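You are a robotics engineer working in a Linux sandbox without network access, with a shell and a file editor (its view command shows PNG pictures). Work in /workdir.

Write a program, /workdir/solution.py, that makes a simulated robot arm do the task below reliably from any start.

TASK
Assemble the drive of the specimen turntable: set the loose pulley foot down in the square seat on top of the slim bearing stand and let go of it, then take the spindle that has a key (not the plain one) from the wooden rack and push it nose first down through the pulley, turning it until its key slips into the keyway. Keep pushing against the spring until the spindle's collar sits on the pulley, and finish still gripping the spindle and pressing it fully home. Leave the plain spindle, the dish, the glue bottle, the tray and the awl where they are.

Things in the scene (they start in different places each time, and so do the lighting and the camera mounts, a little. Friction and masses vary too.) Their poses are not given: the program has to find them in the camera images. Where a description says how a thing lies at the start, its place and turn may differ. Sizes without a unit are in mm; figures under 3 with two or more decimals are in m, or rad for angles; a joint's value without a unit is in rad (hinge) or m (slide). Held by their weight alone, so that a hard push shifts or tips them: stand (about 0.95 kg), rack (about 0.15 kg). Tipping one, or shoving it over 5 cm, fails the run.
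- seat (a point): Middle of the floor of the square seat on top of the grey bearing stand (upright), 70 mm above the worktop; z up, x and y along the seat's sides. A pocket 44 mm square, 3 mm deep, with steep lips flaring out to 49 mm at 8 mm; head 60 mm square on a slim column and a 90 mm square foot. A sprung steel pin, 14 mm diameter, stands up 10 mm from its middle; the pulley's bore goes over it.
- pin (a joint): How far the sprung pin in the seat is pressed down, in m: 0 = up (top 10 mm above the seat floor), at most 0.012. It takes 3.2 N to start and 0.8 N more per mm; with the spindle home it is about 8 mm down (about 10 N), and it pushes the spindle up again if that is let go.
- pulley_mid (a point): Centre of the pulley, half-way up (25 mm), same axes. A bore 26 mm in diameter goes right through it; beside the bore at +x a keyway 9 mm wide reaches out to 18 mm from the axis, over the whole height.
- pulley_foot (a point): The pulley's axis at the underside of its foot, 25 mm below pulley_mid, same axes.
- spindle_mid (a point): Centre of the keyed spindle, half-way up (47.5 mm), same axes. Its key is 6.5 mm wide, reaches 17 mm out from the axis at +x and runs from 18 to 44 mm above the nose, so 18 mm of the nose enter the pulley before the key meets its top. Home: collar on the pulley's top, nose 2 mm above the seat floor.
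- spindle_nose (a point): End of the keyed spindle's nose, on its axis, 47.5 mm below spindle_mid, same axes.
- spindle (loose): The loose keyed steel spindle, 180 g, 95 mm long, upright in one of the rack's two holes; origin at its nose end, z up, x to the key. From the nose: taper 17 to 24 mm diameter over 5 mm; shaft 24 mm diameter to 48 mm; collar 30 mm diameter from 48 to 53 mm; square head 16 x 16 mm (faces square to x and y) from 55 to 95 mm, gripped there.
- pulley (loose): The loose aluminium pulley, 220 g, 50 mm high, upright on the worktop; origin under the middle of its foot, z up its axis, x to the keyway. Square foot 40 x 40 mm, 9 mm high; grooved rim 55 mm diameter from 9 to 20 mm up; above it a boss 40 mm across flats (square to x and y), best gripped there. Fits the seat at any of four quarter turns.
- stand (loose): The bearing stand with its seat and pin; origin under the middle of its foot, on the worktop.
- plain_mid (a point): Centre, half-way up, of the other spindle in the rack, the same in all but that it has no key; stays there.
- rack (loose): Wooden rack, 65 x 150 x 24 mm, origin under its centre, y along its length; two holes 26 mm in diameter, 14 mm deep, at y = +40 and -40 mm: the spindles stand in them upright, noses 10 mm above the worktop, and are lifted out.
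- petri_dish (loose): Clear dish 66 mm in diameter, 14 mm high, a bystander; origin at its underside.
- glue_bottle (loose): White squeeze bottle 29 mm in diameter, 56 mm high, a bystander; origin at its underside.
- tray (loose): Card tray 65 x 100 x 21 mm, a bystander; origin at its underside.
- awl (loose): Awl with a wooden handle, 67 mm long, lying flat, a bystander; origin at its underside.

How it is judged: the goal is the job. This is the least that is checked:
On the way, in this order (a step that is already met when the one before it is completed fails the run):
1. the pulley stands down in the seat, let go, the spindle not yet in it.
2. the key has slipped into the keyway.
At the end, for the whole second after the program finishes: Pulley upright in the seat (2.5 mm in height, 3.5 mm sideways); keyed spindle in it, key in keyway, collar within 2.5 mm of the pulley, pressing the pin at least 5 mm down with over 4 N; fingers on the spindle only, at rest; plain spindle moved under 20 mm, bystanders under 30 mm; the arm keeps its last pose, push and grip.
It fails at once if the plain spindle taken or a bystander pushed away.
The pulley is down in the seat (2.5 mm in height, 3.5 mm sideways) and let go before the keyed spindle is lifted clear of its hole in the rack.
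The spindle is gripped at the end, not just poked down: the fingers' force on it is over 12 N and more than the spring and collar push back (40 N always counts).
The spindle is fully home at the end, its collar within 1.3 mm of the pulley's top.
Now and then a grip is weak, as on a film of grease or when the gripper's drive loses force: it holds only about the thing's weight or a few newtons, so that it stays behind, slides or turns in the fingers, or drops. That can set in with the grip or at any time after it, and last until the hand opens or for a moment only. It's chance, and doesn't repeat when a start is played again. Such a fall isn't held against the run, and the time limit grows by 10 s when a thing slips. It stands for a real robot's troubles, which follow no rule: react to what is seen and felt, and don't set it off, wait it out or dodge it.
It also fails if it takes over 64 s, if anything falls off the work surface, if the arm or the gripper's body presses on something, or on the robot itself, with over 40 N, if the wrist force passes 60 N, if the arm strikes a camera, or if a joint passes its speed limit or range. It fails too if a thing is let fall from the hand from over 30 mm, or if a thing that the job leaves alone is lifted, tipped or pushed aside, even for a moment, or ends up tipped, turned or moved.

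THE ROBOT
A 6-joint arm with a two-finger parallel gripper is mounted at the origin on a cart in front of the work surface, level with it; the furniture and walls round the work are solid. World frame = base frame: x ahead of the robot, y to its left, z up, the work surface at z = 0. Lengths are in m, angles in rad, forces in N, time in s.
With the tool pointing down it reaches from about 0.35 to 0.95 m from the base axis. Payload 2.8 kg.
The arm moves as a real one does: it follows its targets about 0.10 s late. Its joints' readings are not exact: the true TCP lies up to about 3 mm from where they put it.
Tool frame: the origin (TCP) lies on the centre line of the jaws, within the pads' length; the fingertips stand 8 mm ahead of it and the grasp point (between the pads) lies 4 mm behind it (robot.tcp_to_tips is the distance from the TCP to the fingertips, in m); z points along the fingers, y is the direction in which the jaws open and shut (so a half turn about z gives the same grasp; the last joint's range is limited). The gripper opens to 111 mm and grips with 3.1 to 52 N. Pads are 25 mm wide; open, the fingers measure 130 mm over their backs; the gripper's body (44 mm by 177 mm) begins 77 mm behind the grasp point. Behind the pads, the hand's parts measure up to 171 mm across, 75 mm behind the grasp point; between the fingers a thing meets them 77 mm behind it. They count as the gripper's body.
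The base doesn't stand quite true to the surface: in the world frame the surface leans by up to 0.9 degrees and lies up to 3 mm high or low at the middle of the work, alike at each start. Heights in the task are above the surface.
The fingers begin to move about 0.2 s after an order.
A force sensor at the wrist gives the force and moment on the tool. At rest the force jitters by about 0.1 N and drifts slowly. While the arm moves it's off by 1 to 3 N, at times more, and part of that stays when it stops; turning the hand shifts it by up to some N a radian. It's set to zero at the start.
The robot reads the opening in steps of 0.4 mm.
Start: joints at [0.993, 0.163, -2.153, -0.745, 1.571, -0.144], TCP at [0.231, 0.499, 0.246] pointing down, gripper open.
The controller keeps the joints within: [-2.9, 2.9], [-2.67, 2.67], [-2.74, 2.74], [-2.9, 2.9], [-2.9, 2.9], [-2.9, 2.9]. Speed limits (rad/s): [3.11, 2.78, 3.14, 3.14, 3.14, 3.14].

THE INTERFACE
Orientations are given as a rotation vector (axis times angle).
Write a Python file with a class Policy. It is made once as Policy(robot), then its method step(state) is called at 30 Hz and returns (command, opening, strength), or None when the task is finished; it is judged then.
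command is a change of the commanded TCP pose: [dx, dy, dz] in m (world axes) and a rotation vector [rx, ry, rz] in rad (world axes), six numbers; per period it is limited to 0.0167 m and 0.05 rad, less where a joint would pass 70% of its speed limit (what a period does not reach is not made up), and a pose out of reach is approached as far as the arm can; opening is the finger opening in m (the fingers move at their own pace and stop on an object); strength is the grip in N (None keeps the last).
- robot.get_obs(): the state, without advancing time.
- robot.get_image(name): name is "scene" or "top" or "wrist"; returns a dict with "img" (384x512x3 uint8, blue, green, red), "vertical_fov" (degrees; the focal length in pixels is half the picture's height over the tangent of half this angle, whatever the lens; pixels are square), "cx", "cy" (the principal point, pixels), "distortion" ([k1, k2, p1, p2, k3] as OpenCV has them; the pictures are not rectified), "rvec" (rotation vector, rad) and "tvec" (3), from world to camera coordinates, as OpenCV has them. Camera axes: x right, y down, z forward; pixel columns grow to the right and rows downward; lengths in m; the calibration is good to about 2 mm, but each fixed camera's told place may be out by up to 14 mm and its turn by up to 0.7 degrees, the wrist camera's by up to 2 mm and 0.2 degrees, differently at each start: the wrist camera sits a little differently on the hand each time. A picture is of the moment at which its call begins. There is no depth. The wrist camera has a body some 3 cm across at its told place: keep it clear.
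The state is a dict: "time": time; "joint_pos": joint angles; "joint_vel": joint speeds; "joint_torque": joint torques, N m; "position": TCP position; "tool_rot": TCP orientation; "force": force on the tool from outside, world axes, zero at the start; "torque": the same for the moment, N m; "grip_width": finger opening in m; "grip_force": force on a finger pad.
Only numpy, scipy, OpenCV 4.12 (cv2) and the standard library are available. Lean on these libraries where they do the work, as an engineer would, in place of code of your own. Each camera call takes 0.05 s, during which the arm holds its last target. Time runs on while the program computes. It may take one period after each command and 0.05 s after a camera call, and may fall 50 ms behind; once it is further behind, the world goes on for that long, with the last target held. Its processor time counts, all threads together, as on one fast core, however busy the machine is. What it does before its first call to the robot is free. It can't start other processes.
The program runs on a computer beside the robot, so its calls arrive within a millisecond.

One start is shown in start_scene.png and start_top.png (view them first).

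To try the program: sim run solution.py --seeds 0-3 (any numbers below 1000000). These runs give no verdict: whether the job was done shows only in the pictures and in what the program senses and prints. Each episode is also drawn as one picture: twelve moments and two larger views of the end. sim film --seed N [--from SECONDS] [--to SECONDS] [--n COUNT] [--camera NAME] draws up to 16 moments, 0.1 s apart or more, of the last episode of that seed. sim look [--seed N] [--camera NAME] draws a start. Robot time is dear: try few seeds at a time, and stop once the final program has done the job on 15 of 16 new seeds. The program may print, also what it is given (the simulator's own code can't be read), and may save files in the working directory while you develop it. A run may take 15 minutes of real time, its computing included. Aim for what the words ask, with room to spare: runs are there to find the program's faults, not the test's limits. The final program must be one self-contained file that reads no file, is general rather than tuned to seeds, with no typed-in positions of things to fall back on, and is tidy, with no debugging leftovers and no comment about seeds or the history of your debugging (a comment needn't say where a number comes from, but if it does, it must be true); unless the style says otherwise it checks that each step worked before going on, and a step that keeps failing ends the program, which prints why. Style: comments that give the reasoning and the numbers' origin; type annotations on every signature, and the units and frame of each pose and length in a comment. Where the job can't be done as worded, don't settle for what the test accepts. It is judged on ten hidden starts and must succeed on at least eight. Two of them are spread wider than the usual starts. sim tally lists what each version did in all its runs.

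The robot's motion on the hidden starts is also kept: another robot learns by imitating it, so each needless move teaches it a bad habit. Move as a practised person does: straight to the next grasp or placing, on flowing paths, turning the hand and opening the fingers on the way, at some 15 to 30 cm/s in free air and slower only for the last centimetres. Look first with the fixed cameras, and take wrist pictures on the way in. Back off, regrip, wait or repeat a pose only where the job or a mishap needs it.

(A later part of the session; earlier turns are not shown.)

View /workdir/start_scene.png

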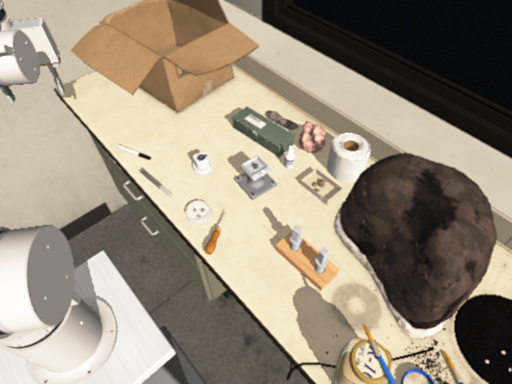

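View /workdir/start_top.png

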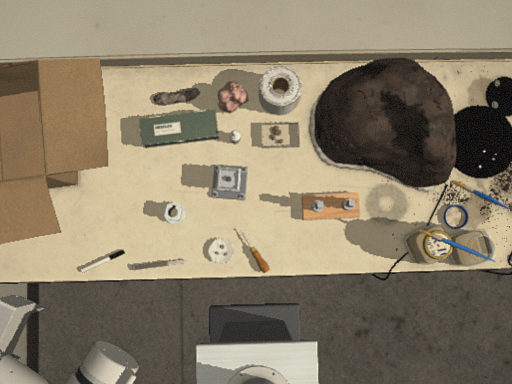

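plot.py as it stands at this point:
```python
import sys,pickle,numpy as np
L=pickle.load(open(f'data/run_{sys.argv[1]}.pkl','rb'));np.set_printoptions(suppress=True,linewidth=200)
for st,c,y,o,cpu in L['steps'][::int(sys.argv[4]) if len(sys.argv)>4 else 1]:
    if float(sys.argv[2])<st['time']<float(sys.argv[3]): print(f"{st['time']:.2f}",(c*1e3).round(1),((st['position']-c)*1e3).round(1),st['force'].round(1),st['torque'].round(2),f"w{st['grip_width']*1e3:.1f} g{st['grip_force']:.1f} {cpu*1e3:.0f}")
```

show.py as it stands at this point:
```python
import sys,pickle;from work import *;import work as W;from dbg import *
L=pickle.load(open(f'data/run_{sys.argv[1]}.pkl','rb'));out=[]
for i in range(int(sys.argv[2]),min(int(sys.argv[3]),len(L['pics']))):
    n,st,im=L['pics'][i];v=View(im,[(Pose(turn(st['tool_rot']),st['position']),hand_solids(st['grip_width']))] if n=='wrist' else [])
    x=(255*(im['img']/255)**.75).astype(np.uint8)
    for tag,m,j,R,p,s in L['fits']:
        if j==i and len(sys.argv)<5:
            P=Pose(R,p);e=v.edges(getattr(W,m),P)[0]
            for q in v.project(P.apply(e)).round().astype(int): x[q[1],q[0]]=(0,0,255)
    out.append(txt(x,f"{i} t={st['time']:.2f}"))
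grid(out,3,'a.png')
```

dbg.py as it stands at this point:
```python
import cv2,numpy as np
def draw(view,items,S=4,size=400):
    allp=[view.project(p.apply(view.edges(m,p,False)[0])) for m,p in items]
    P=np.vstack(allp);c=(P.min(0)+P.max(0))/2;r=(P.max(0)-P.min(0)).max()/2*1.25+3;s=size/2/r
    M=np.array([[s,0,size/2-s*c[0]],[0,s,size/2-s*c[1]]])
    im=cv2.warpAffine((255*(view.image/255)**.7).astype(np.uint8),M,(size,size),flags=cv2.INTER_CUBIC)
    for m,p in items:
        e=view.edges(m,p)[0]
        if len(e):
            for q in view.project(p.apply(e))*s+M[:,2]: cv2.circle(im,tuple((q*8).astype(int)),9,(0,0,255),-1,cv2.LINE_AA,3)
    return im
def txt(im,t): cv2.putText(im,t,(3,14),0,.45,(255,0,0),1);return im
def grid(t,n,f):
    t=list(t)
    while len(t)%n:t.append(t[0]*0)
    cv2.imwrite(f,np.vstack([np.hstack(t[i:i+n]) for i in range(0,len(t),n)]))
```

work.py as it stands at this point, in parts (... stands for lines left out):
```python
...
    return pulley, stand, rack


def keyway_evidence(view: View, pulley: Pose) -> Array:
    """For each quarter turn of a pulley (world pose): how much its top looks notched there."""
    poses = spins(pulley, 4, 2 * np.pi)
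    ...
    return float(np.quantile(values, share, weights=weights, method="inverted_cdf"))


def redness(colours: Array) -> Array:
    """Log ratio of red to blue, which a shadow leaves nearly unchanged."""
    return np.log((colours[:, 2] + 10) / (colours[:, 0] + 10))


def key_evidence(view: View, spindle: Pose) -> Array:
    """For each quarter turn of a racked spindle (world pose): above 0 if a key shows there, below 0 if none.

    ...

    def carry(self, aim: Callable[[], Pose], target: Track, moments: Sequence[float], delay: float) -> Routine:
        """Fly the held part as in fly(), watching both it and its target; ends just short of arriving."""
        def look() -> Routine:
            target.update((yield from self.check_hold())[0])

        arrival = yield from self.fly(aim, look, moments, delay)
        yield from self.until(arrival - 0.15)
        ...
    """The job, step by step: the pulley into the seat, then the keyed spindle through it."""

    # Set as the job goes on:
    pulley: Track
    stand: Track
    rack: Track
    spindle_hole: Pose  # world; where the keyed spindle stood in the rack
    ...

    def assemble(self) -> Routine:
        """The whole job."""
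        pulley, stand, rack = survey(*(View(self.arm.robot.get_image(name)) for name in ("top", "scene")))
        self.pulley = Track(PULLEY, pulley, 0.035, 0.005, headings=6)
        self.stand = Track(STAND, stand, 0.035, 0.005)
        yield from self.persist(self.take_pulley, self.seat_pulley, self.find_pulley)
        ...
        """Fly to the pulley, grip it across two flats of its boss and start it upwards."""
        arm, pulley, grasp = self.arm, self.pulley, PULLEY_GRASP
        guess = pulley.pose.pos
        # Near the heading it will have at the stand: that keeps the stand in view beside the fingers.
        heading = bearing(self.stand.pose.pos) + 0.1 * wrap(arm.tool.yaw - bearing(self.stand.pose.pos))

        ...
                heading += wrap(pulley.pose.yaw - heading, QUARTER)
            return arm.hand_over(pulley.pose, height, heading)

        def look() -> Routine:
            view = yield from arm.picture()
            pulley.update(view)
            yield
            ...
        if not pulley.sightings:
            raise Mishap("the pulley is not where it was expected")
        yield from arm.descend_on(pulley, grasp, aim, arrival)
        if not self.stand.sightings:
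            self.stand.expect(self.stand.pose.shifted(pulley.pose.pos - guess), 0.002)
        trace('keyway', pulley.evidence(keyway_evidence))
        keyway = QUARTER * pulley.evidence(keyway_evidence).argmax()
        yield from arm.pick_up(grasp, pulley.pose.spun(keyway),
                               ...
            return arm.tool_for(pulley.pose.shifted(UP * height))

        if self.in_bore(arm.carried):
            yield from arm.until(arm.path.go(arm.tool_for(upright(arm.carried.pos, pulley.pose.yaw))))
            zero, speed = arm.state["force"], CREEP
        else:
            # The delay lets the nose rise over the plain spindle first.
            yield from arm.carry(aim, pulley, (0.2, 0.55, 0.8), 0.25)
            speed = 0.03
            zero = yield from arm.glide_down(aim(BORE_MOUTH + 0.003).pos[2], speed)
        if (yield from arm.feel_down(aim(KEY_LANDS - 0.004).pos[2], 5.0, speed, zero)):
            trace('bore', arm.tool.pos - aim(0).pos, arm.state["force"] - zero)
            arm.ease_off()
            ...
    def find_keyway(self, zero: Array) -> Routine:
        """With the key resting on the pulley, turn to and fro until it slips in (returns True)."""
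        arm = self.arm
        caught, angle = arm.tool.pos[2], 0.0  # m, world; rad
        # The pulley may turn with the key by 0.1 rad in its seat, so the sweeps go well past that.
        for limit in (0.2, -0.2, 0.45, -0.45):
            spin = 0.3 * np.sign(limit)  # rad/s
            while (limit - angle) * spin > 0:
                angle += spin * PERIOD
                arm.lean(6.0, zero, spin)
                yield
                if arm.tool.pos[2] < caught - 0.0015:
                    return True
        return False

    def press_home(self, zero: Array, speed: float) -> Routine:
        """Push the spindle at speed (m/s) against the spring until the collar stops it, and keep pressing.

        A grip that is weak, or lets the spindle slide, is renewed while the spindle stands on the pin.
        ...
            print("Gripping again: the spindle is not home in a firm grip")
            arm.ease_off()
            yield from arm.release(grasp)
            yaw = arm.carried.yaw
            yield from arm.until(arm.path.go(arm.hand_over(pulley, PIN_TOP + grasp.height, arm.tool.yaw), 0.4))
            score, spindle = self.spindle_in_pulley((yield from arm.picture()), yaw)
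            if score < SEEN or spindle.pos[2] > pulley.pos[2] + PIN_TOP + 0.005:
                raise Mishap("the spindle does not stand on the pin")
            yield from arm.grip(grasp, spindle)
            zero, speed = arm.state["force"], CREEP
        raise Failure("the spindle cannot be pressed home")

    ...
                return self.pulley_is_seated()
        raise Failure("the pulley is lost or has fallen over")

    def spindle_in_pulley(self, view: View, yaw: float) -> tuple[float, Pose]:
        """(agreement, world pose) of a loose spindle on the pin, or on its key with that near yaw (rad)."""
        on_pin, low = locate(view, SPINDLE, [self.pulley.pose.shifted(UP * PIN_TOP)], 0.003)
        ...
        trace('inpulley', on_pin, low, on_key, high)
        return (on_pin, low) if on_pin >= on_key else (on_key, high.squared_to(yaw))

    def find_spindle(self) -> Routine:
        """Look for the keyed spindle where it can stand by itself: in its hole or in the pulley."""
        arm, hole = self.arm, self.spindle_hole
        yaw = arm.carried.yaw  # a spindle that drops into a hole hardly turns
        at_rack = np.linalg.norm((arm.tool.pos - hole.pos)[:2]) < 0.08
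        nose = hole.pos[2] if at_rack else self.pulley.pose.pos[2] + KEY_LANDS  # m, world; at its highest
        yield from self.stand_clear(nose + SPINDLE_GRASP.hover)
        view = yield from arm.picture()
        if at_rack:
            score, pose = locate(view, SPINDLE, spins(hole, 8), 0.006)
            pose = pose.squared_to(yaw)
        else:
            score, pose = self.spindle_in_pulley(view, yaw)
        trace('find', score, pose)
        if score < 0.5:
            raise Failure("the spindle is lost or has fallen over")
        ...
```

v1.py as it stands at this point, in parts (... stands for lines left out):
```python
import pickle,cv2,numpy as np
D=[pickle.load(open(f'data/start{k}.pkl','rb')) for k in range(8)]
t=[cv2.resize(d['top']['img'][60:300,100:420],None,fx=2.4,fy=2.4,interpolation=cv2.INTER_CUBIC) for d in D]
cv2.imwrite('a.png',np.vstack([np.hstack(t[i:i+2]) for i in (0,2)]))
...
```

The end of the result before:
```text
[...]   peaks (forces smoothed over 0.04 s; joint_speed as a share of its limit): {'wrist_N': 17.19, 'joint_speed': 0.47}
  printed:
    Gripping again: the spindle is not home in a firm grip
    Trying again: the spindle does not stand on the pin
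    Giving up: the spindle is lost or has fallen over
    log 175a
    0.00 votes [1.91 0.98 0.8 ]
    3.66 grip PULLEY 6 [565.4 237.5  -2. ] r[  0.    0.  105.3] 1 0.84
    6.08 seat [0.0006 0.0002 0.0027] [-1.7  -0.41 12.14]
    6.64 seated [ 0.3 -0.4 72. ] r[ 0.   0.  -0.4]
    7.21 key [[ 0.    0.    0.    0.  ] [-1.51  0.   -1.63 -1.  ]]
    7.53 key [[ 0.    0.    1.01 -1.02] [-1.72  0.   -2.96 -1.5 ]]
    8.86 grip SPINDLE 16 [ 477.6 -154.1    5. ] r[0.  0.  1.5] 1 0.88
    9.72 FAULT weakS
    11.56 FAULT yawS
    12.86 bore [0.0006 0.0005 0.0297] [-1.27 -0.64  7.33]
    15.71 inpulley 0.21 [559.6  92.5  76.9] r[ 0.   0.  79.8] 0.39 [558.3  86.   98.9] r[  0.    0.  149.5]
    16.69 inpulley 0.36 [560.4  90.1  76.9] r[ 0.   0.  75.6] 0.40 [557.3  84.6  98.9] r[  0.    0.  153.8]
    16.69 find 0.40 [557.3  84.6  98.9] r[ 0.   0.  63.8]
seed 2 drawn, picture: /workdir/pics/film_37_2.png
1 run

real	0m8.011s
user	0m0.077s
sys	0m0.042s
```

```bash
cd /workdir; python3 plot.py 175a 11.4 16 2; grep track o_2.txt | cut -c1-100;  python3 show.py 175a 20 29 x
```

View /workdir/a.png

```bash
cd /workdir; mkdir -p looks; for s in $(seq 101 130); do f=$(sim look --seed $s --camera top | awk '{print $2}'); cp $f looks/top_$s.png; done; ls looks | wc -l
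```

```text
11.46 [556.5  88.8 205.3] [-0.6  1.5  3.9] [-0.  -0.  -1.5] [ 0.01 -0.02 -0.  ] w15.9 g3.1 3
11.53 [556.5  88.8 203.3] [-0.8  1.5  4.4] [-0.1 -0.1 -1.9] [ 0.01  0.01 -0.01] w15.9 g3.1 2
11.59 [556.5  88.8 201.3] [-0.6  1.5  4.4] [-0.   0.  -2.3] [-0.    0.02 -0.  ] w15.9 g3.1 3
11.66 [556.5  88.8 199.3] [0.9 1.6 5.3] [-0.1  0.1 -1.8] [ 0.  0. -0.] w15.9 g3.1 0
11.72 [556.5  88.8 197.3] [2.2 1.6 6. ] [ 0.1  0.2 -1.5] [-0.01  0.    0.01] w15.9 g3.1 3
11.79 [556.5  88.8 195.3] [2.7 1.6 6.2] [ 0.  -0.1 -1.3] [-0.01 -0.01  0.  ] w15.9 g3.1 3
11.86 [556.5  88.8 193.3] [2.6 1.6 6.1] [ 0.1 -0.4 -1.8] [ 0.    0.02 -0.  ] w15.9 g3.1 0
11.93 [556.5  88.8 191.3] [2.5 1.6 6.1] [ 0.  -0.1 -1.7] [-0.01  0.01 -0.02] w15.9 g3.1 2
11.99 [556.5  88.8 189.3] [2.6 1.6 6.1] [-0.1 -0.1 -1.5] [-0.    0.01  0.  ] w15.9 g3.1 0
12.06 [556.5  88.8 187.3] [2.3 1.6 5.9] [ 0.1 -0.1 -2. ] [-0.01  0.01  0.  ] w15.9 g3.1 2
12.12 [556.5  88.8 185.3] [1.7 1.6 5.4] [ 0.2 -0.1 -2.2] [ 0.    0.02 -0.  ] w15.9 g3.1 2
12.19 [556.5  88.8 183.3] [1.1 1.6 5. ] [ 0.1 -0.1 -1.8] [ 0.    0.01 -0.  ] w15.9 g3.1 0
12.26 [556.5  88.8 181.3] [0.8 1.6 4.7] [ 0.1 -0.3 -1.9] [-0.    0.01 -0.01] w15.9 g3.1 0
12.32 [556.5  88.8 179.3] [0.6 1.6 4.6] [ 0.  -0.1 -1.9] [ 0.    0.01 -0.  ] w15.9 g3.1 2
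12.39 [556.5  88.8 177.4] [0.5 1.5 4.4] [ 0.3 -0.9 -1.5] [-0.18 -0.05 -0.01] w15.9 g3.1 0
12.46 [556.5  88.8 175.4] [0.4 1.6 4.3] [ 0.6 -0.7 -1.8] [-0.11 -0.06 -0.  ] w15.9 g3.1 0
12.53 [556.5  88.8 173.4] [0.3 1.5 4.3] [ 0.5 -0.9 -1.9] [-0.12 -0.07  0.  ] w15.9 g3.1 0
12.59 [556.5  88.8 171.4] [0.2 1.5 4.3] [ 0.1 -0.8 -2. ] [-0.12 -0.05 -0.01] w15.9 g3.1 0
12.66 [556.5  88.8 169.5] [0.2 1.4 4.2] [ 0.1 -0.3 -1.6] [-0.01 -0.   -0.  ] w15.9 g3.1 0
12.72 [556.5  88.8 167.6] [0.2 1.  4. ] [ 0.4 -0.4 -1.7] [-0.01  0.01 -0.01] w15.9 g3.1 0
12.79 [556.5  88.8 165.7] [0.2 0.7 4. ] [ 0.   0.1 -1.8] [-0.01  0.01 -0.  ] w15.9 g3.1 0
12.86 [556.5  88.8 168.2] [0.6 0.5 0. ] [-1.3 -0.7  5.5] [-0.14  0.24 -0.01] w15.9 g3.1 0
12.97 [556.5  88.8 168.2] [ 0.9  0.4 -1. ] [-0.9 -0.8  3.7] [-0.09  0.13 -0.01] w15.9 g3.1 2
13.04 [556.5  88.8 168.1] [ 0.9  0.4 -1. ] [-0.7 -0.7  3.6] [-0.09  0.13 -0.01] w15.9 g3.1 0
13.11 [556.5  88.8 168.1] [ 0.9  0.4 -0.9] [ 0.4 -1.3  3.4] [-0.22 -0.05 -0.02] w15.9 g3.1 2
13.18 [556.5  88.8 168.1] [ 0.6  0.3 -1.3] [ 0.1 -1.8  4.8] [-0.3  -0.08 -0.02] w15.9 g3.1 0
13.24 [556.6  88.7 168. ] [ 0.2  0.3 -1.3] [ 0.7 -1.3  2.7] [-0.26 -0.23 -0.02] w16.3 g3.1 0
13.31 [556.6  88.7 167.8] [-0.1  0.3 -0.8] [ 0.6  0.  -0.1] [-0.03 -0.16 -0.01] w15.9 g3.1 4
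13.38 [556.6  88.7 167.4] [-0.2  0.3 -0.2] [ 0.4 -0.2 -1.8] [-0.04 -0.04  0.  ] w15.9 g3.1 0
13.44 [556.6  88.7 167. ] [-0.1  0.3  0.2] [ 0.3 -0.4 -1.8] [-0.08 -0.06 -0.01] w15.9 g3.1 0
13.51 [556.6  88.7 166.6] [-0.2  0.3  0.6] [ 0.4 -0.2 -1.6] [-0.09 -0.07 -0.01] w15.9 g3.1 0
13.57 [556.6  88.7 166.3] [-0.2  0.3  1. ] [ 0.3 -0.5 -2.1] [-0.11 -0.07 -0.  ] w15.9 g3.1 0
13.64 [556.6  88.7 165.9] [-0.2  0.3  1.4] [ 0.6 -0.5 -1.9] [-0.1  -0.09 -0.  ] w15.9 g3.1 2
13.71 [556.6  88.7 165.5] [-0.2  0.3  1.8] [ 0.2 -0.4 -2. ] [-0.08 -0.06 -0.  ] w15.9 g3.1 0
13.78 [556.6  88.7 165.1] [-0.2  0.3  2.2] [ 0.5 -0.2 -1.8] [-0.07 -0.05  0.01] w15.9 g3.1 2
13.84 [556.6  88.7 164.7] [-0.1  0.3  2.6] [ 0.3 -0.4 -2.2] [-0.05 -0.01 -0.  ] w15.9 g3.1 2
13.91 [556.6  88.7 164.3] [0.1 0.3 3.3] [-0.   0.1 -1.6] [ 0.01  0.01 -0.  ] w15.9 g3.1 3
13.97 [556.6  88.7 163.9] [0.2 0.3 3.4] [-0.1 -0.  -1.4] [-0.01  0.03  0.  ] w15.9 g3.1 0
14.04 [556.5  88.7 163.8] [0.6 0.3 2.9] [-1.7 -0.5  4. ] [-0.04  0.37  0.  ] w15.9 g3.1 0
14.11 [556.5  88.7 163.8] [0.8 0.3 2.3] [-0.5 -1.1  4.9] [-0.16  0.19  0.02] w15.9 g3.1 2
14.18 [556.4  88.7 163.8] [0.9 0.4 1.9] [-1.3 -1.2  5.4] [-0.2   0.28  0.02] w15.9 g3.1 0
14.24 [556.3  88.6 162.8] [1.  0.5 2.8] [-2.  -1.   5.1] [-0.16  0.38  0.03] w15.9 g3.1 2
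14.31 [556.1  88.5 161.8] [1.3 0.5 3.8] [-1.7 -1.   5.5] [-0.18  0.42  0.02] w15.9 g3.1 0
14.38 [555.9  88.4 160.9] [1.2 0.6 4. ] [-1.7 -1.5  5.7] [-0.22  0.37  0.03] w15.9 g3.1 0
14.44 [555.8  88.3 159.9] [1.1 0.7 3.8] [-1.  -1.7  5.6] [-0.31  0.2   0.02] w15.9 g3.1 0
14.51 [555.8  88.1 159. ] [1.  0.8 3.8] [-0.9 -1.7  5.3] [-0.34  0.12  0.01] w15.9 g3.1 0
14.57 [555.7  88.  158. ] [1.  0.5 3.7] [-1.3 -1.6  5.4] [-0.33  0.23  0.01] w15.9 g3.1 0
14.64 [555.6  87.9 157. ] [1.  0.3 3.6] [-1.3 -1.4  5.4] [-0.33  0.23  0.02] w15.9 g3.1 0
14.71 [555.5  87.8 156.1] [1.  0.2 3.6] [-1.1 -1.7  5.3] [-0.37  0.25  0.01] w15.9 g3.1 0
14.78 [555.4  87.6 155.1] [1.  0.3 3.6] [-1.4 -1.9  5.4] [-0.38  0.23  0.01] w15.9 g3.1 0
14.84 [555.2  87.4 154.2] [1.1 0.3 3.6] [-1.6 -2.3  5.9] [-0.43  0.28  0.01] w15.9 g3.5 0
14.91 [554.9  87.1 153.6] [1.5 0.5 3.4] [-3.  -2.4 10. ] [-0.41  0.56  0.02] w15.9 g5.6 0
14.97 [554.6  86.9 156.5] [1.9 0.4 0. ] [-4.  -2.6 13.1] [-0.38  0.79  0.04] w15.9 g7.0 0
15.04 [554.6  86.9 156.5] [ 1.8  0.2 -0.3] [-3.8 -1.8 13.1] [-0.21  0.72  0.03] w15.9 g51.8 0
15.11 [554.6  86.9 156.5] [ 1.9  0.1 -0.3] [-3.8 -1.1 12.1] [-0.09  0.74  0.05] w15.9 g51.8 2
15.18 [554.6  86.9 156.5] [ 1.8  0.1 -0.3] [-3.8 -1.  12. ] [-0.09  0.74  0.03] w15.9 g51.8 0
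15.24 [554.7  87.  156.4] [ 1.7  0.  -0.2] [-0.5 -1.3  3.5] [-0.22  0.06  0.  ] w20.0 g1.6 3
15.31 [555.   87.3 155.2] [ 1.3 -0.3  0.8] [0.1 0.1 0.5] [-0.   -0.01  0.01] w27.2 g0.0 0
15.38 [555.4  87.8 153.3] [ 0.4 -0.8  2.3] [-0.1  0.2 -0.2] [-0.01  0.   -0.  ] w35.2 g0.0 0
15.44 [556.   88.4 151.2] [-0.1 -1.4  4.4] [0.2 0.1 0.3] [-0. -0. -0.] w40.4 g0.0 0
15.51 [556.4  88.9 149.3] [-0.8 -1.9  5.6] [-0.2  0.3  0.7] [-0.  0. -0.] w41.6 g0.0 0
15.57 [556.7  89.3 148.1] [-1.3 -2.2  4.5] [-0.3  0.1  0.4] [-0. -0.  0.] w42.0 g0.0 1
15.64 [556.8  89.3 147.9] [-1.  -2.3  2.2] [-0.  -0.1  0.3] [0. 0. 0.] w42.0 g0.0 0
15.71 [556.8  89.3 147.9] [-1.1 -2.3 -0.2] [ 0.2 -0.1 -0.1] [ 0.01 -0.01 -0.  ] w42.0 g0.0 90
15.82 [556.8  89.3 147.9] [-1.  -2.3 -1.1] [0.1 0.1 0.3] [ 0.   -0.01  0.01] w42.0 g0.0 3
15.89 [556.8  89.3 147.9] [-0.8 -2.2 -1. ] [-0.  -0.1  0.1] [-0.01  0.   -0.  ] w42.0 g0.0 0
15.96 [556.8  89.3 147.9] [-0.8 -1.6 -0.9] [0.2 0.1 0.3] [ 0.01 -0.01  0.  ] w42.0 g0.0 0
    1.84 track PULLEY 3 [564.5 239.   -0. ] r[ 0.   0.  14.4] 1.00 0.75
    2.33 track PULLEY 4 [565.4 238.4   0. ] r[ 0.   0.  14.5] 1.00 0.83
    2.41 track STAND 4 [559.3  94.3  -0. ] r[ 0.   0.  76.5] 0.55 0.67
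    2.81 track PULLEY 5 [564.8 237.8  -2.1] r[ 0.   0.  16.8] 1.00 0.82
    4.51 track STAND 8 [557.3  92.2  -0. ] r[ 0.   0.  75.7] 0.64 0.72
    4.72 track STAND 9 [557.5  90.6  -0.9] r[ 0.   0.  75.9] 0.83 0.74
    4.97 track STAND 10 [556.1  89.2  -5. ] r[ 0.   0.  75.8] 0.64 0.80
    6.64 track PULLEY 11 [556.5  89.3  66.9] r[ 0.   0.  75.4] 1.00 0.73
    7.06 track RACK 12 [ 483.2 -113.1   -5.1] r[  0.    0.  169.9] 0.84 0.90
    7.17 track SPINDLE 12 [491.  -74.1   4.9] r[  -0.    -0.  -130.1] 1.00 0.87
    7.34 track RACK 13 [ 483.3 -113.    -5.1] r[  0.    0.  169.9] 0.98 0.88
    7.42 track SPINDLE 13 [ 477.  -153.     4.9] r[  -0.    -0.  -175.6] 1.00 0.76
    7.49 track SPINDLE 13 [491.4 -73.6   4.9] r[  0.    0.  138.4] 1.00 0.77
    7.62 track SPINDLE 14 [ 477.4 -151.9    4.9] r[  -0.    -0.  -178.1] 1.00 0.78
    8.04 track SPINDLE 15 [ 477.9 -151.6    5. ] r[0.  0.  1.6] 1.00 0.87
    9.97 track PULLEY 18 [555.2  90.3  66.9] r[ 0.   0.  75.3] 0.57 0.83
    10.49 track PULLEY 19 [556.3  89.8  66.9] r[ 0.   0.  73.8] 1.00 0.83
    10.91 track PULLEY 20 [557.7  89.4  66.9] r[ 0.   0.  74.5] 1.00 0.79
    11.19 track PULLEY 21 [557.9  88.7  66.9] r[ 0.   0.  74.6] 0.82 0.76
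```

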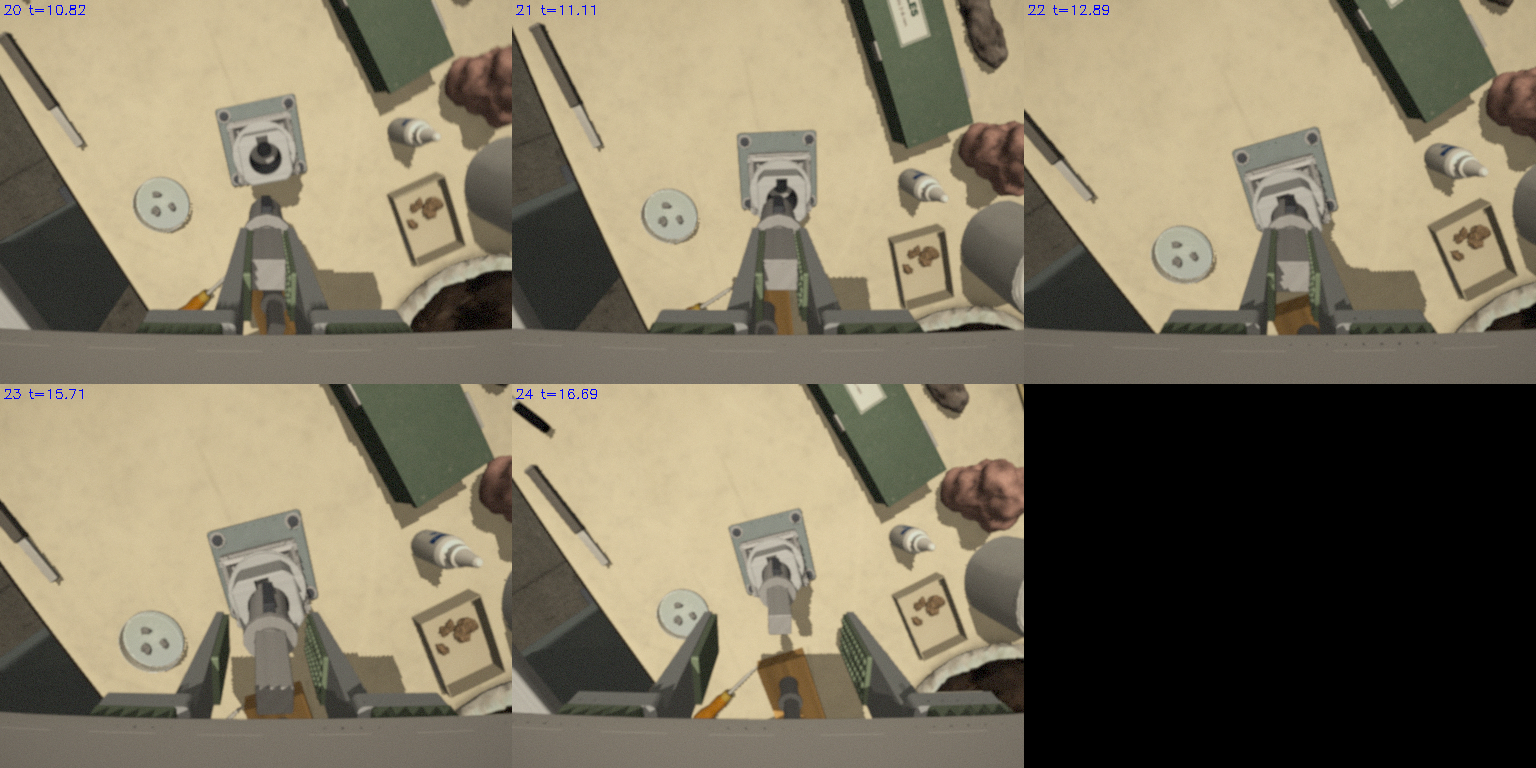

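```text
30
```

```bash
cd /workdir; cat > t9.py <<'E'
import pickle,glob;from work import *;from dbg import *
L=pickle.load(open('data/run_175a.pkl','rb'));P=upright((.5579,.0887,.0669),np.radians(74.6))
for i in (23,24):
    n,st,im=L['pics'][i];v=View(im,[(Pose(turn(st['tool_rot']),st['position']),hand_solids(st['grip_width']))])
    for h,c,r in((PIN_TOP,1,.003),(KEY_LANDS,8,.003),(KEY_LANDS,8,.01)):
        s,p=locate(v,SPINDLE,spins(P.shifted(UP*h),c),r);print(i,h,r,round(s,2),((p.pos-P.pos)*1e3).round(1),np.degrees(p.squared_to(P.yaw).yaw).round())
ims=[cv2.imread(f) for f in sorted(glob.glob('looks/top*'))]
grid([i[100:290,70:430] for i in ims],5,'a.png')
E
python3 t9.py
```

View /workdir/a.png

```text
23 0.01 0.003 0.21 [ 1.9  3.7 10. ] 79.0
23 0.032 0.003 0.41 [-0.9 -4.1 32. ] 71.0
23 0.032 0.01 0.21 [-3.2 -9.5 32. ] 62.0
24 0.01 0.003 0.36 [ 2.6  1.3 10. ] 76.0
24 0.032 0.003 0.4 [-0.6 -4.1 32. ] 64.0
24 0.032 0.01 0.43 [ -3.9 -10.4  32. ] 64.0
```

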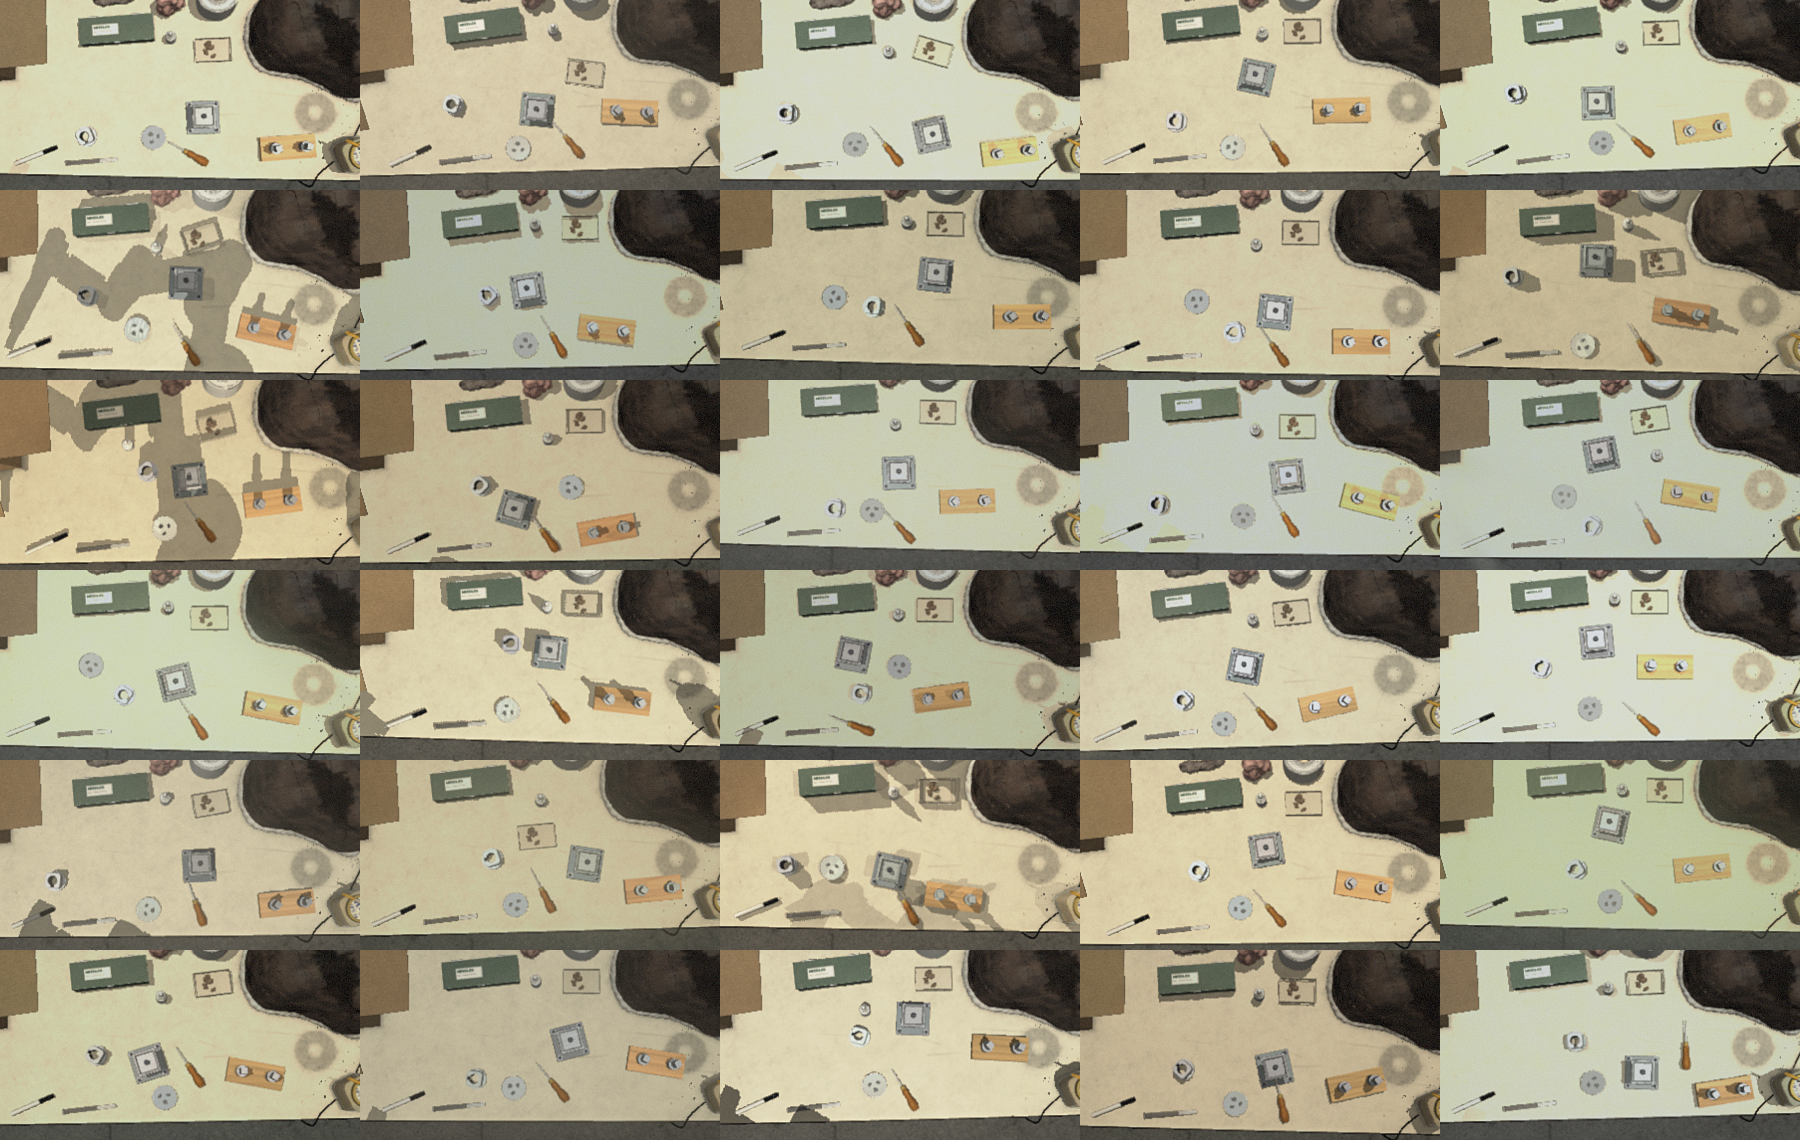

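```bash
cd /workdir; python3 - <<'E'
s=open('/workdir/work.py').read()
def rep(a,b):
    global s
    assert a in s,a
    s=s.replace(a,b)
def cut(a,b,new):
    global s
    i=s.index(a);j=s.index(b,i) if b else len(s);s=s[:i]+new+s[j:]
rep('''def keyway_evidence(''','''class Clutter:
    """The big things on the bench, such as an open carton, that may reach up to the hand's body."""

    # m, tool frame: outline of the body (44 by 177 mm) and of the wrist camera (30 mm, 76 mm out).
    OUTLINE = np.array([(x, y, 0) for x in (-22, 22) for y in (-88, -45, 45, 88)]
                       + [(91, 0, 0), (80, -15, 0), (80, 15, 0)]) * MM
    HEIGHT = 0.22  # m; that of the carton's flaps, triangulated from the two fixed cameras

    def __init__(self, top: View) -> None:
        self.top = top
        self.scale = (top.eye[2] - self.HEIGHT) / top.focal  # m per pixel
        # Far browner than the worktop, which a shadow is not, and wider than any of the job's parts.
        hue = redness(top.image.reshape(-1, 3)).reshape(top.image.shape[:2])
        brown = hue > np.median(hue[top.image[..., 1] > np.median(top.image[..., 1])]) + 0.3
        big = cv2.morphologyEx(brown.astype(np.uint8), cv2.MORPH_OPEN, np.ones((int(0.085 / self.scale),) * 2))
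        self.distance = cv2.distanceTransform(1 - big, cv2.DIST_L2, 3)

    def room(self, pos: Array, yaw: float) -> float:
        """The gap (m) to the hand when it points down at yaw (rad) over pos (m, world)."""
        outline = upright([pos[0], pos[1], self.HEIGHT], yaw).apply(self.OUTLINE)
        return float(sample(self.distance, self.top.project(outline)[None]).min() * self.scale)


def keyway_evidence(''')
rep('''        pulley, stand, rack = survey(*(View(self.arm.robot.get_image(name)) for name in ("top", "scene")))
''','''        top, scene = (View(self.arm.robot.get_image(name)) for name in ("top", "scene"))
        pulley, stand, rack = survey(top, scene)
        self.clutter = Clutter(top)
''')
rep("    pulley: Track\n","    clutter: Clutter\n    pulley: Track\n")
cut("        # Near the heading it will have at the stand","        def look() -> Routine:\n            view = yield from arm.picture()\n            pulley.update(view)",'''        # Best is the heading that it will have at the stand: that keeps the stand in view beside the fingers.
        best = bearing(self.stand.pose.pos) + 0.1
        heading, chosen = best, False

        def cost(yaw: float) -> float:
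            return abs(yaw - best) + 200 * max(0.0, 0.012 - self.clutter.room(guess, yaw))

        def aim(height: float = grasp.hover) -> Pose:
            nonlocal heading, chosen
            if pulley.headings == 1:
                heading += wrap(pulley.pose.yaw - heading, QUARTER)
                if not chosen:
                    heading, chosen = min(heading + QUARTER * np.arange(-1, 2), key=cost), True
            return arm.hand_over(pulley.pose, height, heading)

''')
rep('''        if not self.stand.sightings:
            self.stand.expect(self.stand.pose.shifted(pulley.pose.pos - guess), 0.002)
''','''        # The worktop is much the same height at the stand, and the top camera's error much the same.
        stand = self.stand.pose.shifted((pulley.pose.pos - guess) * (not self.stand.sightings))
        if np.linalg.norm((stand.pos - guess)[:2]) > 0.05:  # unless the pulley was dropped on the stand
            self.stand.expect(upright([*stand.pos[:2], pulley.pose.pos[2]], stand.yaw), 0.0015)
''')
rep('''            yield from arm.until(arm.path.go(arm.tool_for(upright(arm.carried.pos, pulley.pose.yaw))))
''','')
rep("aim(KEY_LANDS - 0.004)","aim(KEY_LANDS - 0.007)")
cut('''        caught, angle = arm.tool.pos[2], 0.0''','    def press_home','''        caught, angle = arm.tool.pos[2], 0.0  # m, world; rad
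        # The pulley may turn with the key by 0.1 rad in its seat, so the sweeps go well past that.
        for limit in (0.2, -0.2, 0.45, -0.45):
            while (limit - angle) * limit > 0:
                resting = (arm.state["force"] - zero)[2] > 2.5
                spin = 0.3 * np.sign(limit) * resting  # rad/s; none while it sinks freely
                angle += spin * PERIOD
                arm.lean(6.0, zero, spin)
                yield
                if arm.tool.pos[2] < caught - 0.004:
                    return True
        return False

''')
cut('''            yaw = arm.carried.yaw
            yield from arm.until(arm.path.go(arm.hand_over''','            yield from arm.grip(grasp, spindle)','''            yield from arm.until(arm.path.go(arm.hand_over(pulley, PIN_TOP + grasp.height, arm.tool.yaw), 0.4))
            score, spindle = locate((yield from arm.picture()), SPINDLE, [pulley.shifted(UP * PIN_TOP)], 0.004)
            trace('onpin', score, spindle)
            if score < SEEN:
                raise Mishap("the spindle does not stand on the pin")
''')
cut("    def spindle_in_pulley(",None,'''    def find_spindle(self) -> Routine:
        """Look for the keyed spindle where it stands up by itself: in its hole, or in the pulley on the pin."""
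        arm = self.arm
        at_rack = np.linalg.norm((arm.tool.pos - self.spindle_hole.pos)[:2]) < 0.08
        place = self.spindle_hole if at_rack else self.pulley.pose.shifted(UP * PIN_TOP)
        yield from self.stand_clear(place.pos[2] + SPINDLE_GRASP.hover + 0.02)
        score, pose = locate((yield from arm.picture()), SPINDLE, spins(place, 8), 0.005)
        trace('find', score, pose)
        if score < 0.5:
            raise Failure("the spindle is lost or has fallen over")
        # Dropping back into a hole hardly turns it.
        self.spindle = Track(SPINDLE, pose.squared_to(place.yaw), 0.006, 0.0003, landmark=0.095)
        return False
''')
# redness is used by Clutter too: move it up
a=s.index("def redness(");b=s.index("def key_evidence(");r=s[a:b];s=s[:a]+s[b:];rep("class Clutter:",r+"class Clutter:")
open('/workdir/work.py','w').write(s)
E
for s in $(seq 101 130); do f=$(sim look --seed $s --camera scene | awk '{print $2}'); cp $f looks/scene_$s.png; done
cat > calib.py <<'E'
import pickle,glob;from work import *
refs=[pickle.load(open(f'data/start{k}.pkl','rb')) for k in (0,3)]
sift=cv2.SIFT_create(contrastThreshold=.02);out={}
for s in range(101,131):
    d={}
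    for n in('top','scene'):
        img=cv2.imread(f'looks/{n}_{s}.png');best=(0,)
        for R in refs:
            ref=R[n];V=View(ref);k1,d1=sift.detectAndCompute(ref['img'],None);k2,d2=sift.detectAndCompute(img,None)
            m=[a for a,b in cv2.BFMatcher().knnMatch(d1,d2,2) if a.distance<.8*b.distance]
            X=np.array([V.on_level(np.array(k1[a.queryIdx].pt),.03) for a in m]);u=np.array([k2[a.trainIdx].pt for a in m])
            ok=(X[:,0]>.33)&(X[:,0]<.9)&(abs(X[:,1])<.65)
            r,rv,tv,inl=cv2.solvePnPRansac(X[ok],u[ok],V.matrix,V.distortion,ref['rvec'].copy().reshape(3,1),ref['tvec'].copy().reshape(3,1),True,reprojectionError=2.5)
            if r and len(inl)>best[0]: best=(len(inl),dict(ref,img=img,rvec=rv.ravel(),tvec=tv.ravel()))
        d[n]=best[1]
    out[s]=d
pickle.dump(out,open('data/looks.pkl','wb'))
E
python3 calib.py; cat > t10.py <<'E'
from work import *;import work as W,pickle;from dbg import *
W.trace=lambda *a:print(a[1].round(2),end=' ');out=[]
for s,d in pickle.load(open('data/looks.pkl','rb')).items():
    top=View(d['top']);print(s,end=' ')
    try: r=survey(top,View(d['scene']))
    except Failure as e: print(e);continue
    c=Clutter(top);print([p.pos[:2].round(2).tolist() for p in r],[round(agreements(top,m,[p])[0],2) for m,p in zip((STAND,RACK),r[1:])],[int(c.room(r[0].pos,a)*1e3) for a in np.radians([-40,0,40,90])])
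    x=d['top']['img'].copy();x[c.distance==0,0]=255
    for m,p in zip((PULLEY,STAND,RACK),r):
        for q in top.project(p.apply(top.edges(m,p)[0])).round().astype(int)[::2]: x[q[1],q[0]]=(0,0,255)
    out.append(txt(x[100:290,70:430].copy(),str(s)))
grid(out,5,'a.png')
E
python3 t10.py | sed 's/np.float64//g'
```

View /workdir/a.png

```text
101 [1.31 0.96 0.88] [[0.43, 0.25], [0.49, -0.06], [0.41, -0.29]] [(0.69), (0.82)] [107, 101, 125, 106]
102 [1.13 0.92 0.78] [[0.51, 0.27], [0.49, 0.04], [0.48, -0.21]] [(0.73), (0.84)] [781369684273911409435926261484159500288, 781369684273911409435926261484159500288, 781369684273911409435926261484159500288, 781369684273911409435926261484159500288]
103 [1.13 0.83 0.76] [[0.51, 0.31], [0.45, -0.07], [0.4, -0.28]] [(0.56), (0.84)] [786287791857311557357169818734203764736, 786287791857311557357169818734203764736, 786287791857311557357169818734203764736, 786287791857311557357169818734203764736]
104 [2.09 0.83 0.73] [[0.46, 0.25], [0.58, 0.03], [0.49, -0.19]] [(0.62), (0.8)] [770407695088632407020309168182869884928, 770407695088632407020309168182869884928, 770407695088632407020309168182869884928, 770407695088632407020309168182869884928]
105 [1.15 1.07 1.04] [[0.79, 0.06], [0.52, 0.1], [0.44, -0.18]] [(0.72), (0.88)] [412, 383, 383, 388]
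106 [1.93 0.85 0.81] [[0.52, 0.23], [0.56, -0.03], [0.43, -0.24]] [(0.62), (0.89)] [771025014035152402992303709004314443776, 771025014035152402992303709004314443776, 771025014035152402992303709004314443776, 771025014035152402992303709004314443776]
107 [0.67 0.51 0.5 ] [[0.53, 0.17], [0.54, 0.07], [0.43, -0.14]] [(0.63), (0.88)] [206, 192, 198, 189]
108 [0.65 0.53 0.48] [[0.47, 0.1], [0.56, -0.07], [0.45, -0.3]] [(0.7), (0.87)] [773972292933265132457219104995796844544, 773972292933265132457219104995796844544, 773972292933265132457219104995796844544, 773972292933265132457219104995796844544]
109 [2.17 0.87 0.77] [[0.43, 0.08], [0.49, -0.03], [0.41, -0.25]] [(0.54), (0.9)] [766921475727692194107379403158213099520, 766921475727692194107379403158213099520, 766921475727692194107379403158213099520, 766921475727692194107379403158213099520]
110 [1.83 0.71 0.7 ] [[0.58, 0.3], [0.63, 0.08], [0.49, -0.15]] [(0.76), (0.88)] [764850311179533981610909560887408852992, 764850311179533981610909560887408852992, 764850311179533981610909560887408852992, 764850311179533981610909560887408852992]
111 [1.71 0.66 0.63] [[0.57, 0.12], [0.55, 0.01], [0.48, -0.2]] [(0.67), (0.88)] [767504774361953667480184602771446562816, 767504774361953667480184602771446562816, 767504774361953667480184602771446562816, 767504774361953667480184602771446562816]
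112 [0.86 0.7  0.68] [[0.54, 0.2], [0.47, 0.11], [0.41, -0.13]] [(0.72), (0.9)] [778448682740172330075709754992263954432, 778448682740172330075709754992263954432, 778448682740172330075709754992263954432, 778448682740172330075709754992263954432]
113 [0.89 0.86 0.7 ] [[0.78, 0.05], [0.53, 0.01], [0.46, -0.18]] [(0.62), (0.91)] [792700818030578743467799501063915044864, 792700818030578743467799501063915044864, 792700818030578743467799501063915044864, 792700818030578743467799501063915044864]
114 [1.1  0.78 0.77] [[0.45, 0.29], [0.53, -0.06], [0.47, -0.28]] [(0.61), (0.86)] [82, 76, 90, 78]
115 [1.68 0.76 0.66] [[0.41, 0.09], [0.6, 0.07], [0.49, -0.17]] [(0.66), (0.9)] [779052581476855851722121519466115235840, 779052581476855851722121519466115235840, 779052581476855851722121519466115235840, 779052581476855851722121519466115235840]
116 [0.91 0.86 0.58] [[0.47, 0.14], [0.5, 0.0], [0.44, -0.26]] [(0.61), (0.83)] [768036452116953554357817999324885286912, 768036452116953554357817999324885286912, 768036452116953554357817999324885286912, 768036452116953554357817999324885286912]
117 [1.8  0.61 0.52] [[0.59, 0.1], [0.57, -0.0], [0.44, -0.2]] [(0.76), (0.85)] [784061372829044845925219332651319558144, 784061372829044845925219332651319558144, 784061372829044845925219332651319558144, 784061372829044845925219332651319558144]
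118 [1.74 0.85 0.59] [[0.47, 0.11], [0.57, 0.13], [0.46, -0.11]] [(0.61), (0.9)] [787198809097727193759640496401861836800, 787198809097727193759640496401861836800, 787198809097727193759640496401861836800, 787198809097727193759640496401861836800]
119 [1.14 1.11 0.88] [[0.46, 0.21], [0.55, 0.05], [0.44, -0.17]] [(0.63), (0.9)] [780601587440219578184461538477605912576, 780601587440219578184461538477605912576, 780601587440219578184461538477605912576, 780601587440219578184461538477605912576]
120 [1.94 0.85 0.79] [[0.52, 0.2], [0.59, 0.05], [0.52, -0.13]] [(0.59), (0.87)] [165, 154, 160, 151]
121 [1.28 0.87 0.78] [[0.48, 0.34], [0.52, -0.05], [0.41, -0.29]] [(0.71), (0.87)] [792068840588515734881901075818797334528, 792068840588515734881901075818797334528, 792068840588515734881901075818797334528, 792068840588515734881901075818797334528]
122 [2.08 1.04 0.89] [[0.53, 0.14], [0.51, -0.11], [0.43, -0.29]] [(0.62), (0.86)] [772540607817066786999575779049046278144, 772540607817066786999575779049046278144, 772540607817066786999575779049046278144, 772540607817066786999575779049046278144]
123 [1.94 0.83 0.73] [[0.5, 0.32], [0.49, 0.04], [0.42, -0.12]] [(0.69), (0.86)] [777059898987036758336627158698787078144, 777059898987036758336627158698787078144, 777059898987036758336627158698787078144, 777059898987036758336627158698787078144]
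124 [1.91 0.96 0.81] [[0.52, 0.19], [0.57, 0.01], [0.47, -0.25]] [(0.63), (0.88)] [778374308155174055483426542425405915136, 778374308155174055483426542425405915136, 778374308155174055483426542425405915136, 778374308155174055483426542425405915136]
125 [1.81 0.82 0.7 ] [[0.48, 0.15], [0.61, 0.06], [0.49, -0.19]] [(0.64), (0.9)] [778623891551444589051824537475395616768, 778623891551444589051824537475395616768, 778623891551444589051824537475395616768, 778623891551444589051824537475395616768]
126 [1.78 0.8  0.79] [[0.51, 0.23], [0.49, 0.09], [0.45, -0.19]] [(0.73), (0.88)] [771696354498621951943047662682396164096, 771696354498621951943047662682396164096, 771696354498621951943047662682396164096, 771696354498621951943047662682396164096]
127 [1.05 0.75 0.68] [[0.44, 0.19], [0.54, -0.06], [0.48, -0.29]] [(0.63), (0.87)] [776533685500430958418511552151830921216, 776533685500430958418511552151830921216, 776533685500430958418511552151830921216, 776533685500430958418511552151830921216]
128 [2.1  0.79 0.78] [[0.55, 0.11], [0.59, -0.03], [0.51, -0.26]] [(0.66), (0.85)] [774953898287675349307428830046119264256, 774953898287675349307428830046119264256, 774953898287675349307428830046119264256, 774953898287675349307428830046119264256]
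129 [1.01 0.89 0.85] [[0.68, 0.02], [0.5, -0.02], [0.46, -0.24]] [(0.74), (0.84)] [768174605660287839213075939103025922048, 768174605660287839213075939103025922048, 768174605660287839213075939103025922048, 768174605660287839213075939103025922048]
130 [1.12 0.81 0.76] [[0.53, 0.11], [0.44, -0.06], [0.39, -0.29]] [(0.66), (0.81)] [258, 241, 247, 240]
```

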